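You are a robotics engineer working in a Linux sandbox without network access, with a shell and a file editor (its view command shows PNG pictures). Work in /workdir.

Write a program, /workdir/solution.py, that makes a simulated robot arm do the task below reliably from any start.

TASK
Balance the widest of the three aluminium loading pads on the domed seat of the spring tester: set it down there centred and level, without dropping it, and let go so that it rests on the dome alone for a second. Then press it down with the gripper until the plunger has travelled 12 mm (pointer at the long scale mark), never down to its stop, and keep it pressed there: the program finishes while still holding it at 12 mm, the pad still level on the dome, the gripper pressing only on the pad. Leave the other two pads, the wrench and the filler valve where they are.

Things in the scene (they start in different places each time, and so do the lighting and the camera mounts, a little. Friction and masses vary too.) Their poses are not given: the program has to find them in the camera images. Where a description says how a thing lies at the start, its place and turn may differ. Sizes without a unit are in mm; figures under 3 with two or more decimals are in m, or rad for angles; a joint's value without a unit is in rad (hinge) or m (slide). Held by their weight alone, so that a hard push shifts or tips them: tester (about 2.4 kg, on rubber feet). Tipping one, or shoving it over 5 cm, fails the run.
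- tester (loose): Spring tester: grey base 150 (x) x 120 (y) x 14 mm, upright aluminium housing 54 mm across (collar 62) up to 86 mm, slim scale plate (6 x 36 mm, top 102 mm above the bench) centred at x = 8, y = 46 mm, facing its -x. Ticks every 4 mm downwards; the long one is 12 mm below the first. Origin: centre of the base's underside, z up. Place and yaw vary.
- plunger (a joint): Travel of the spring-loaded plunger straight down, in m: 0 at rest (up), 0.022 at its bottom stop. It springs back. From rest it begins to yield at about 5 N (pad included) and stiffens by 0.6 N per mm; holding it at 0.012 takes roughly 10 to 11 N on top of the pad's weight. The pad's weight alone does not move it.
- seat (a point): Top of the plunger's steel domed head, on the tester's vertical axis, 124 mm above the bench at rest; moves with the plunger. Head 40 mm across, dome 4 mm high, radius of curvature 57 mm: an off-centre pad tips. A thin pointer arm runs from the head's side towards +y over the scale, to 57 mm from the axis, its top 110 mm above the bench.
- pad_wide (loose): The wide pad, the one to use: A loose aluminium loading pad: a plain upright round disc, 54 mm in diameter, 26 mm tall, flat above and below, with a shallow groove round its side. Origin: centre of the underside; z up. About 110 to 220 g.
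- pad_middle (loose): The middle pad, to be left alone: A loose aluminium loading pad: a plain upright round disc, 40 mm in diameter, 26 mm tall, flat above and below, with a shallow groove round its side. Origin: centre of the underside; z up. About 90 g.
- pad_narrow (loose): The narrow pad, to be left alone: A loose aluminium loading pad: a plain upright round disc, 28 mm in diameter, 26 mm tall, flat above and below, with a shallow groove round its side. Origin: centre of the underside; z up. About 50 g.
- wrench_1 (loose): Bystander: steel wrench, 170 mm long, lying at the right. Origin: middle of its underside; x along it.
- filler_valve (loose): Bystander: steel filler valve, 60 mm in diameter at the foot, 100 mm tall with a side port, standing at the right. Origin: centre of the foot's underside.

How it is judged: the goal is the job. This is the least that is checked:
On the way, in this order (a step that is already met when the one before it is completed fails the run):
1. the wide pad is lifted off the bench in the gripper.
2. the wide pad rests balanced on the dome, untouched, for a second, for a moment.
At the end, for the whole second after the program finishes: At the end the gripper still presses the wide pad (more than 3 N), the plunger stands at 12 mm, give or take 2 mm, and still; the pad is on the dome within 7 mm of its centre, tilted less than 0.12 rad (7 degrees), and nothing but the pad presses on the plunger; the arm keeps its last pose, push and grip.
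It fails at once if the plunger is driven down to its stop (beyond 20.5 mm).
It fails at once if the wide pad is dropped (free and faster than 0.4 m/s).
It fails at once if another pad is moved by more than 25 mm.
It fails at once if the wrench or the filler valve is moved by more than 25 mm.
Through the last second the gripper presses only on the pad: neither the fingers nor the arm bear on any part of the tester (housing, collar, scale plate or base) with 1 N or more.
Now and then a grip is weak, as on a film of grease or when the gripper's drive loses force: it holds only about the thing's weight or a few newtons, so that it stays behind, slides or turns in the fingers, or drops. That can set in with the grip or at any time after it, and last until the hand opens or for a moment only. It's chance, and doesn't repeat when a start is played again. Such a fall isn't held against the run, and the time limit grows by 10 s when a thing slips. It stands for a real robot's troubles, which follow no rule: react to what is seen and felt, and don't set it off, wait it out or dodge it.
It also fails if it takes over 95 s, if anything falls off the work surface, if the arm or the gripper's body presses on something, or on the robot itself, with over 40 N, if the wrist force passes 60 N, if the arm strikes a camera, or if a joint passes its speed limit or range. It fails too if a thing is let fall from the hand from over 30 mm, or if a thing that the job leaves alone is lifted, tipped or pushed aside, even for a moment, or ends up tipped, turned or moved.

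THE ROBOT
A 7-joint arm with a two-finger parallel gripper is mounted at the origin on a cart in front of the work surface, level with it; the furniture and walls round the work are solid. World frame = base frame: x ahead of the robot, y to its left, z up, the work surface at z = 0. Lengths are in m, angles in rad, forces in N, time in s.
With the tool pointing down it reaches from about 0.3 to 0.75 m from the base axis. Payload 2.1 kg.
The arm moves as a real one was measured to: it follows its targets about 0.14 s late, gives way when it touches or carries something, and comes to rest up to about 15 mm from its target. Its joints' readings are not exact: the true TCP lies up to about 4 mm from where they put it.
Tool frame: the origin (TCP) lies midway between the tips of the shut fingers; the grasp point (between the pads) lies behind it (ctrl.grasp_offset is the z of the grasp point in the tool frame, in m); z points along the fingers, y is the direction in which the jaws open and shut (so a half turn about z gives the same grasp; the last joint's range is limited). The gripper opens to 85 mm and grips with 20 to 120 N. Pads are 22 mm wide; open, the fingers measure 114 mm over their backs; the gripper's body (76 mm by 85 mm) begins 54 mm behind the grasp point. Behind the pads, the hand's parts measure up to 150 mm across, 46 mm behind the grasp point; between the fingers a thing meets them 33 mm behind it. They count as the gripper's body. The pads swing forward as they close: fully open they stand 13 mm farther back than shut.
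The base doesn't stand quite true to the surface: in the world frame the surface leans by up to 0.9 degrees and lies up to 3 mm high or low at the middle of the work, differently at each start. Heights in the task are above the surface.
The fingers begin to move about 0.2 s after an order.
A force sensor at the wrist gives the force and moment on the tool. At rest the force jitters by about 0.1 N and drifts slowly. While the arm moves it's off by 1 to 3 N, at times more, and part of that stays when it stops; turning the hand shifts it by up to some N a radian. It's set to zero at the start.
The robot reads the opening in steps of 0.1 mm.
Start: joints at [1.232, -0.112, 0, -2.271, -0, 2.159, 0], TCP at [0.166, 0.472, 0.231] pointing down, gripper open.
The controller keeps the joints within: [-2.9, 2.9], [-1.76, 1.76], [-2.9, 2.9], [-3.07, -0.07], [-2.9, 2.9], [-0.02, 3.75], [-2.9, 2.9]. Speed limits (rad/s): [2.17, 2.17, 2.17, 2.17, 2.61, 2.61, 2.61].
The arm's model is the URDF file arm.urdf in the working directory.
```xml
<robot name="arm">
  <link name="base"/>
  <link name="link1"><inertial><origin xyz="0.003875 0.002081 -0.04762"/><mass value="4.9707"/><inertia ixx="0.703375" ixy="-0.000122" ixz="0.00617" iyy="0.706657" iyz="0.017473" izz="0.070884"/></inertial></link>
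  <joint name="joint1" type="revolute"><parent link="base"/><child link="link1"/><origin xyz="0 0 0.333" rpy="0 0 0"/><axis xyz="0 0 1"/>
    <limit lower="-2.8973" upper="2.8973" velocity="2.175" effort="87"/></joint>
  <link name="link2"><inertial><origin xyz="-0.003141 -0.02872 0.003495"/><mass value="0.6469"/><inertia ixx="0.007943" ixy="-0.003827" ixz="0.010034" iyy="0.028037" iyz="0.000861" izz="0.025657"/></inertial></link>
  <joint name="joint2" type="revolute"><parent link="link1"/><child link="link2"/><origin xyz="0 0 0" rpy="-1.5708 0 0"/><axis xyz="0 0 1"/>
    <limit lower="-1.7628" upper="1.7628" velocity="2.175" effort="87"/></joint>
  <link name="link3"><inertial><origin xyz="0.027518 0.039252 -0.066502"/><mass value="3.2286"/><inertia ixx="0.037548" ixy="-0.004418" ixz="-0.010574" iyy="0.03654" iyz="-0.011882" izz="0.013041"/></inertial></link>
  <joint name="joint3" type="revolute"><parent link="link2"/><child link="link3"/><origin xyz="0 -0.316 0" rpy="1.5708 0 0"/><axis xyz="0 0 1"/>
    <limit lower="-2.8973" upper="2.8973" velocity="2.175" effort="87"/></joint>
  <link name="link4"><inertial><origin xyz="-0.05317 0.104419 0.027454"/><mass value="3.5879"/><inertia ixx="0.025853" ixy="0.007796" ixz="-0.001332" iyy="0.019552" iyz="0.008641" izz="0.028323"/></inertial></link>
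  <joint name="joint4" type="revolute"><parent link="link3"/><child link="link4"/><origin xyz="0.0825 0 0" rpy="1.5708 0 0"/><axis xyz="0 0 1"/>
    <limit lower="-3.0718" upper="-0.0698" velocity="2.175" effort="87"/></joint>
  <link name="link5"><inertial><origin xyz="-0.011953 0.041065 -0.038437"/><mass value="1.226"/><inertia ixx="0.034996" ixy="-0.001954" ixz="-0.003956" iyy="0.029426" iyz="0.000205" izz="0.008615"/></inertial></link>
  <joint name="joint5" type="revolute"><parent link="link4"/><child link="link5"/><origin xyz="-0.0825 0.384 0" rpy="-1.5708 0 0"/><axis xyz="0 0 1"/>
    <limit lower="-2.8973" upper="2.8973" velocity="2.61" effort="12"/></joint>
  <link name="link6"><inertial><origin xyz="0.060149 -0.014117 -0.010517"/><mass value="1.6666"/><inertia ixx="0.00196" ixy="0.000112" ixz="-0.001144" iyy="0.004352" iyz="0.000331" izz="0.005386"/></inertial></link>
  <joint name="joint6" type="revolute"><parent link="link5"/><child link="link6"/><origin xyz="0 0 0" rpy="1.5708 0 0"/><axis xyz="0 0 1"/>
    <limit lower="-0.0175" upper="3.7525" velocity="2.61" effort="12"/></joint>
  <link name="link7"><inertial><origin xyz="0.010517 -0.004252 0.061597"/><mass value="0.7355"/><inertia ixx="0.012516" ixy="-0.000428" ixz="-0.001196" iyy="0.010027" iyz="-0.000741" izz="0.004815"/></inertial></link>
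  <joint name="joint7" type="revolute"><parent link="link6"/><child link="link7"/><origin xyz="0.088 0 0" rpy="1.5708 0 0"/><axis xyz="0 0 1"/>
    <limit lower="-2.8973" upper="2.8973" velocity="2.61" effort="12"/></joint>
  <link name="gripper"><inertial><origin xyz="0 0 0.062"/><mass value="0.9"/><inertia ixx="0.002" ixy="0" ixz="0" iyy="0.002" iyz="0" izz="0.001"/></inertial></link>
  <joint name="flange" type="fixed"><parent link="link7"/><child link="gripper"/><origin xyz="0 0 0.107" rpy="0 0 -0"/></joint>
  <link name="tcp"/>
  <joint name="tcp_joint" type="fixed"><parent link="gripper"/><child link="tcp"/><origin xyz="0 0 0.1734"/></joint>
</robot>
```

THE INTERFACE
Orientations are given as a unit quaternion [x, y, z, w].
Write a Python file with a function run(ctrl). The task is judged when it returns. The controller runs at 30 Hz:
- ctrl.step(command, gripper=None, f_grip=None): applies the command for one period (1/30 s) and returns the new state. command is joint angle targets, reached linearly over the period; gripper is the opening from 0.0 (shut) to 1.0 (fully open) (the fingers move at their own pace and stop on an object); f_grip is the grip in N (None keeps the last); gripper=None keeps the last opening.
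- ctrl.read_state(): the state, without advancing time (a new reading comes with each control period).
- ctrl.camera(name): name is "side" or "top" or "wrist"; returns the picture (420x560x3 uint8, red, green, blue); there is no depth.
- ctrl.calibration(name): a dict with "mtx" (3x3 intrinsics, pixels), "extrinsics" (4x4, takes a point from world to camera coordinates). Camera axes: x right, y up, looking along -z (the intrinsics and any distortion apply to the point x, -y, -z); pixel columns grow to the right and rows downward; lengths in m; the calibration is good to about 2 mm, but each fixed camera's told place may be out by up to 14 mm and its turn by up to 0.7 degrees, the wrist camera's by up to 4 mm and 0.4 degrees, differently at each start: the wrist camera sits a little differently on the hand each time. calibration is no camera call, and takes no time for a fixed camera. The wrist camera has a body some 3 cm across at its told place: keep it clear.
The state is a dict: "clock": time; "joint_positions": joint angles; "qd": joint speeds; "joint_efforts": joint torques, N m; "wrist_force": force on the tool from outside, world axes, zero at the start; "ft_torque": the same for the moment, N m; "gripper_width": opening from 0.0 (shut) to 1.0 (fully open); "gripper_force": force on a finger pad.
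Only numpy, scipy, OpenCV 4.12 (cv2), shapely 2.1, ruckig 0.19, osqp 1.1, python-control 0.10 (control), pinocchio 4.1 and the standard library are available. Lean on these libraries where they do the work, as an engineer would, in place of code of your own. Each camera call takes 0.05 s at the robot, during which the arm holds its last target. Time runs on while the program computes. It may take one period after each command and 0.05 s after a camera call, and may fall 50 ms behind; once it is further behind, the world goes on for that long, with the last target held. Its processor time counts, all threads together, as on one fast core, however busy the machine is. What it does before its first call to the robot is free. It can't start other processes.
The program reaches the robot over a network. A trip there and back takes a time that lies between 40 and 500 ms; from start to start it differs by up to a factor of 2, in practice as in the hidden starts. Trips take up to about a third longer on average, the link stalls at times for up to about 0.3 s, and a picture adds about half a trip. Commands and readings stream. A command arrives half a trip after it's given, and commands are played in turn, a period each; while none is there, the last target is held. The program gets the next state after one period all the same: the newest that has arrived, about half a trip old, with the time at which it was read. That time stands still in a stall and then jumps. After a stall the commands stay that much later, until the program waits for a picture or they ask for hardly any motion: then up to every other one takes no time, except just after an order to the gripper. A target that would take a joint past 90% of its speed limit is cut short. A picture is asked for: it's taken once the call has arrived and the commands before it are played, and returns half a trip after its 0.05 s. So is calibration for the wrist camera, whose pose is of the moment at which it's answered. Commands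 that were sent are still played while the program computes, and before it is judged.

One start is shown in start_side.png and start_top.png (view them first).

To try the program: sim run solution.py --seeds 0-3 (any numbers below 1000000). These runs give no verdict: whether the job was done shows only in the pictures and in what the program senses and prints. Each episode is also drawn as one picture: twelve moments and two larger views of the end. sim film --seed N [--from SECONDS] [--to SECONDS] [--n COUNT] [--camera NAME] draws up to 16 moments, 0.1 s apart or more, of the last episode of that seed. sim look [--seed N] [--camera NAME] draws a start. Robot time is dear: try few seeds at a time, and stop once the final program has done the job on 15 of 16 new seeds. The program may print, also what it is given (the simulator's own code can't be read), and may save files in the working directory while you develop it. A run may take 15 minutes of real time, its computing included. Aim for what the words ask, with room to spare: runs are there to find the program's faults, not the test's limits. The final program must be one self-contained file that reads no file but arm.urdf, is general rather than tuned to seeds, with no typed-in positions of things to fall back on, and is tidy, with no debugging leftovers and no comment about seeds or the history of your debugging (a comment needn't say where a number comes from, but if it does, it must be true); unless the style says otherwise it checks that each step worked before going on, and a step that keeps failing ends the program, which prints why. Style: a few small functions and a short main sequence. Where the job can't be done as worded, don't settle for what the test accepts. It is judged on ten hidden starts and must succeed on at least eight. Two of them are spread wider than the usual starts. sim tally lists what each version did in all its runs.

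View /workdir/start_side.png

View /workdir/start_top.png

```bash
cd /workdir; ls -la; sim --help; sim run --help; sim look --help; sim film --help; nproc; python3 -V
```

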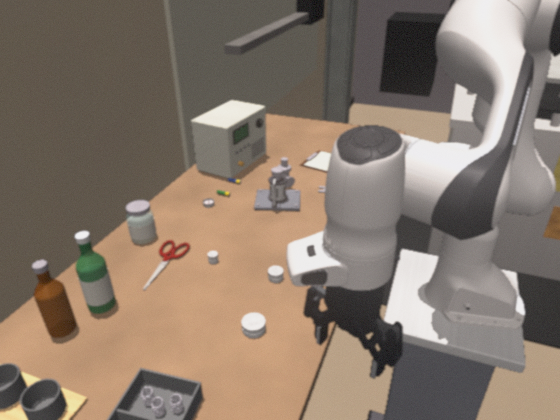

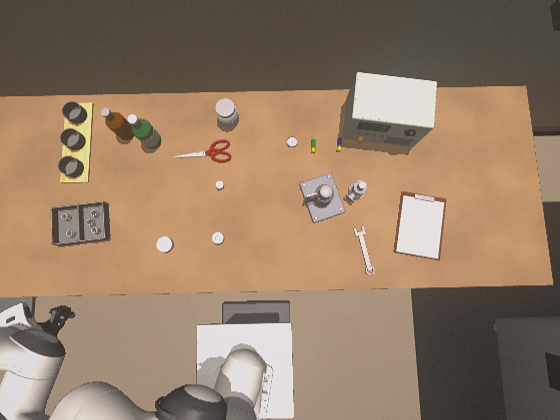

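```text
total 728
drwxr-xr-x  3 agent agent   4096 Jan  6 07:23 .
drwxr-xr-x 23 root  root    4096 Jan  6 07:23 ..
-rw-r--r--  1 agent agent   3563 Jan  1  1970 arm.urdf
drwxr-xr-x  2 agent agent   4096 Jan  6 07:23 pics
-rw-r--r--  1 agent agent 365175 Jan  1  1970 start_side.png
-rw-r--r--  1 agent agent 358643 Jan  1  1970 start_top.png
usage: sim [-h] {run,look,film,tally} ...

positional arguments:
  {run,look,film,tally}

options:
  -h, --help            show this help message and exit
usage: sim run [-h] [--seeds SEEDS] [--film] program

positional arguments:
  program

options:
  -h, --help     show this help message and exit
  --seeds SEEDS
  --film
usage: sim look [-h] [--seed SEED] [--camera CAMERA]

options:
  -h, --help       show this help message and exit
  --seed SEED
  --camera CAMERA
usage: sim film [-h] [--seed SEED] [--from START] [--to STOP] [--n N]
                [--camera CAMERA]

options:
  -h, --help       show this help message and exit
  --seed SEED
  --from START
  --to STOP
  --n N
  --camera CAMERA
4
Python 3.13.15
```

```bash
cd /workdir; for s in 0 1 2 3 4 5; do sim look --seed $s --camera top; done; sim look --seed 0 --camera wrist; sim look --seed 0; ls pics; sim tally
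```

```text
picture: /workdir/pics/look_1.png
picture: /workdir/pics/look_2.png
picture: /workdir/pics/look_3.png
picture: /workdir/pics/look_4.png
picture: /workdir/pics/look_5.png
picture: /workdir/pics/look_6.png
picture: /workdir/pics/look_7.png
picture: /workdir/pics/look_8.png
look_1.png
look_2.png
look_3.png
look_4.png
look_5.png
look_6.png
look_7.png
look_8.png
no runs yet
```

```bash
cd /workdir; python3 -c "
import cv2,numpy as np
I=[cv2.imread(f'pics/look_{i}.png') for i in range(1,9)]
print([i.shape for i in I])
cv2.imwrite('m.png',np.vstack([np.hstack(I[:3]),np.hstack(I[3:6])]))
"
```

View /workdir/m.png

View /workdir/pics/look_7.png

View /workdir/pics/look_8.png

```text
[(420, 560, 3), (420, 560, 3), (420, 560, 3), (420, 560, 3), (420, 560, 3), (420, 560, 3), (420, 560, 3), (420, 560, 3)]
```

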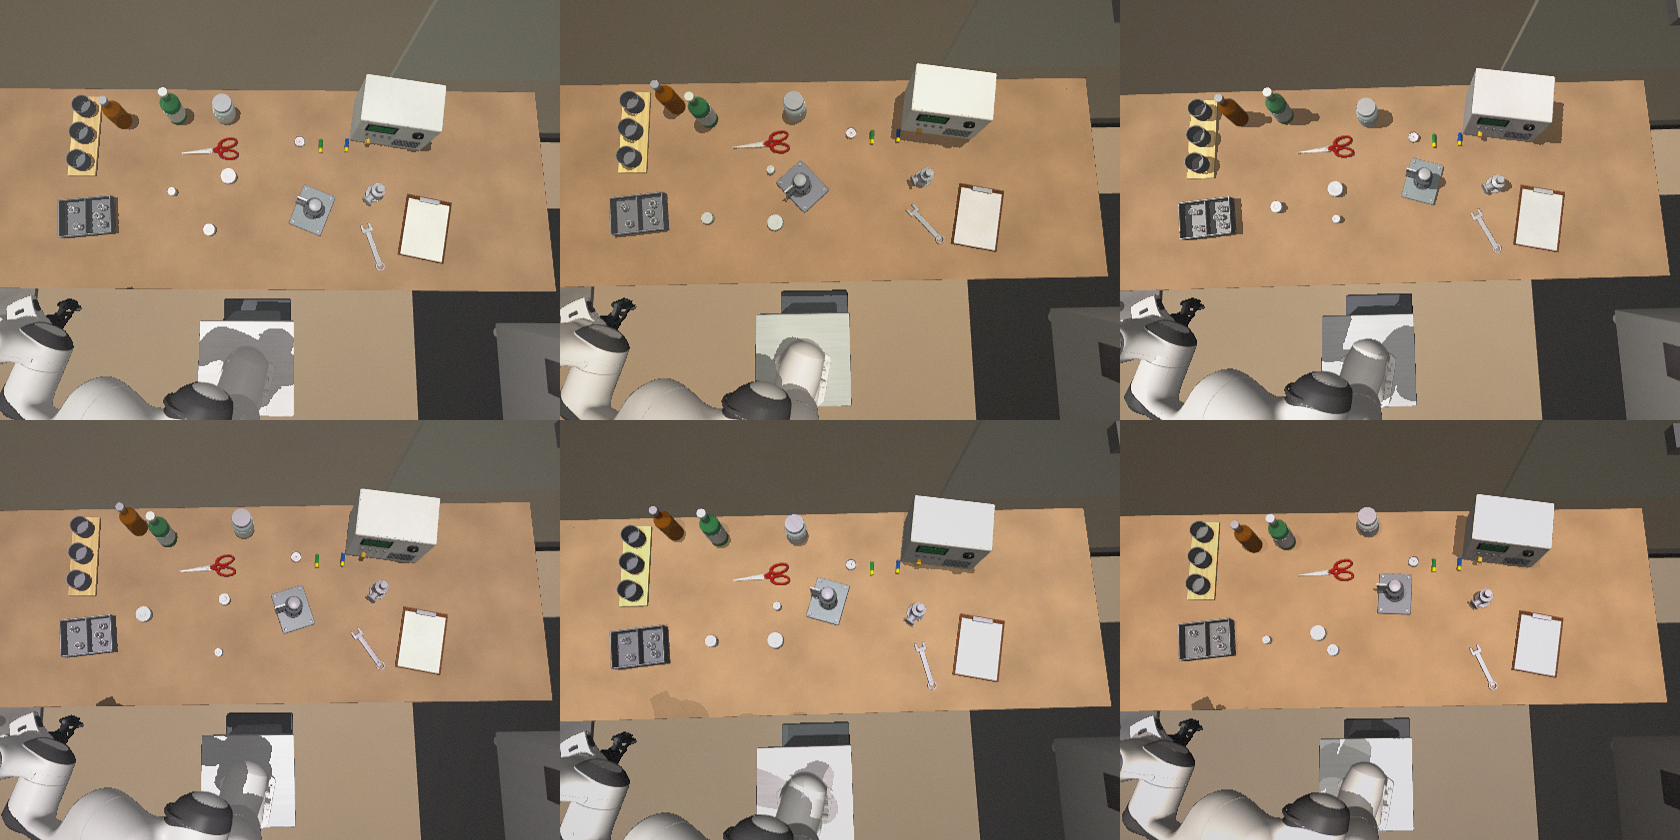

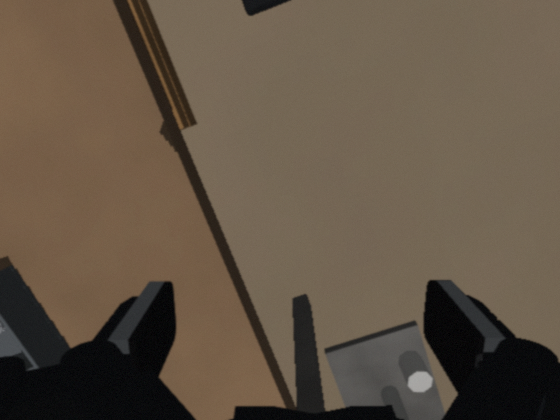

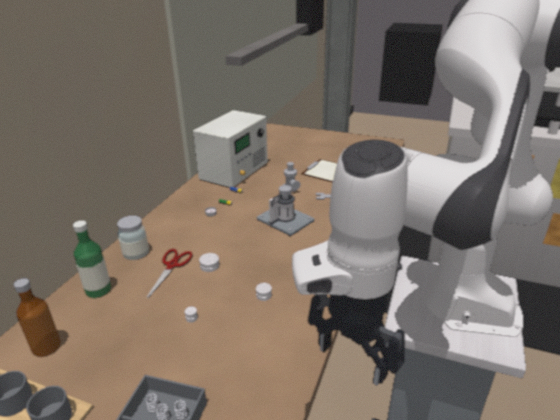

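```bash
cd /workdir; mkdir -p d; cat > p0.py <<'E'
import numpy as np, pinocchio as pin, pickle
np.set_printoptions(precision=4,suppress=True,linewidth=150)
def run(ctrl):
    m=pin.buildModelFromUrdf('arm.urdf');d=m.createData()
    s=ctrl.read_state();print(s, ctrl.grasp_offset, [a for a in dir(ctrl) if a[0]!='_'])
    pin.framesForwardKinematics(m,d,np.array(s['joint_positions']));T=d.oMf[m.getFrameId('tcp')].homogeneous
    print(T)
    for n in ['top','side','wrist']:
        c=ctrl.calibration(n);print(n,c, ctrl.read_state()['clock']);print(np.linalg.inv(c['extrinsics']))
    print(np.linalg.inv(T)@np.linalg.inv(c['extrinsics']))
    ctrl.camera('top');print(ctrl.read_state()['clock'])
    for i in range(4): print(ctrl.step(s['joint_positions'])['clock'])
E
sim run p0.py --seeds 0
```

```text
seed 0: ran (3.02 s)
  peaks (forces smoothed over 0.04 s; joint_speed as a share of its limit): {'wrist_N': 0.05, 'joint_speed': 0.0}
  printed:
    {'clock': 0.0, 'joint_positions': array([ 1.232 , -0.111 , -0.001 , -2.2702, -0.    ,  2.1591,  0.    ]), 'qd': array([-0.0025, -0.0008, -0.0022,  0.0006,  0.0013,  0.0039,  0.0002]), 'joint_efforts': array([  0.0102, -26.4769,  -0.0247,  22.397 ,   0.5715,   2.4577,  -0.0165]), 'wrist_force': array([0., 0., 0.]), 'ft_torque': array([-0.0016, -0.001 , -0.0024]), 'gripper_force': 0.0, 'gripper_width': 1.0003747072599531} -0.0187 ['MotionError', 'calibration', 'camera', 'grasp_offset', 'read_state', 'step']
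    [[ 0.3333  0.9428 -0.0001  0.1667]
     [ 0.9428 -0.3333  0.      0.4716]
     [-0.     -0.0001 -1.      0.2313]
     [ 0.      0.      0.      1.    ]]
    top {'mtx': array([[397.5329,   0.    , 276.5825],
           [  0.    , 397.5329, 203.8303],
           [  0.    ,   0.    ,   1.    ]]), 'extrinsics': array([[-0.0031, -1.    , -0.0067, -0.0977],
           [ 0.987 , -0.0041,  0.1607, -0.5536],
           [-0.1607, -0.0062,  0.987 , -1.3306],
           [ 0.    ,  0.    ,  0.    ,  1.    ]])} 0.0
    [[-0.0031  0.987  -0.1607  0.3323]
     [-1.     -0.0041 -0.0062 -0.1082]
     [-0.0067  0.1607  0.987   1.4016]
     [ 0.      0.      0.      1.    ]]
    side {'mtx': array([[446.9628,   0.    , 277.0156],
           [  0.    , 446.9628, 206.4085],
           [  0.    ,   0.    ,   1.    ]]), 'extrinsics': array([[-0.9329, -0.36  , -0.011 ,  0.4402],
           [ 0.179 , -0.4899,  0.8532, -0.2317],
           [-0.3125,  0.794 ,  0.5215, -1.1161],
           [ 0.    ,  0.    ,  0.    ,  1.    ]])} 0.0
    [[-0.9329  0.179  -0.3125  0.1033]
     [-0.36   -0.4899  0.794   0.9312]
     [-0.011   0.8532  0.5215  0.7846]
     [ 0.      0.      0.      1.    ]]
    wrist {'mtx': array([[414.8488,   0.    , 282.8956],
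           [  0.    , 414.8488, 209.3698],
           [  0.    ,   0.    ,   1.    ]]), 'extrinsics': array([[-0.9426,  0.3339,  0.    ,  0.0033],
           [-0.322 , -0.9091, -0.2644,  0.5171],
           [-0.0883, -0.2492,  0.9644, -0.2451],
           [ 0.    ,  0.    ,  0.    ,  1.    ]])} 0.2583
    [[-0.9426 -0.322  -0.0883  0.148 ]
     [ 0.3339 -0.9091 -0.2492  0.4079]
     [ 0.     -0.2644  0.9644  0.3731]
     [ 0.      0.      0.      1.    ]]
    [[ 0.0007 -0.9644 -0.2644 -0.0663]
     [-1.     -0.0006 -0.0003  0.0036]
     [ 0.0001  0.2644 -0.9644 -0.1418]
     [ 0.      0.      0.      1.    ]]
    1.0667
    1.0833
    1.125
    1.15
    1.2
seed 0 drawn, picture: /workdir/pics/film_1_0.png
1 run
```

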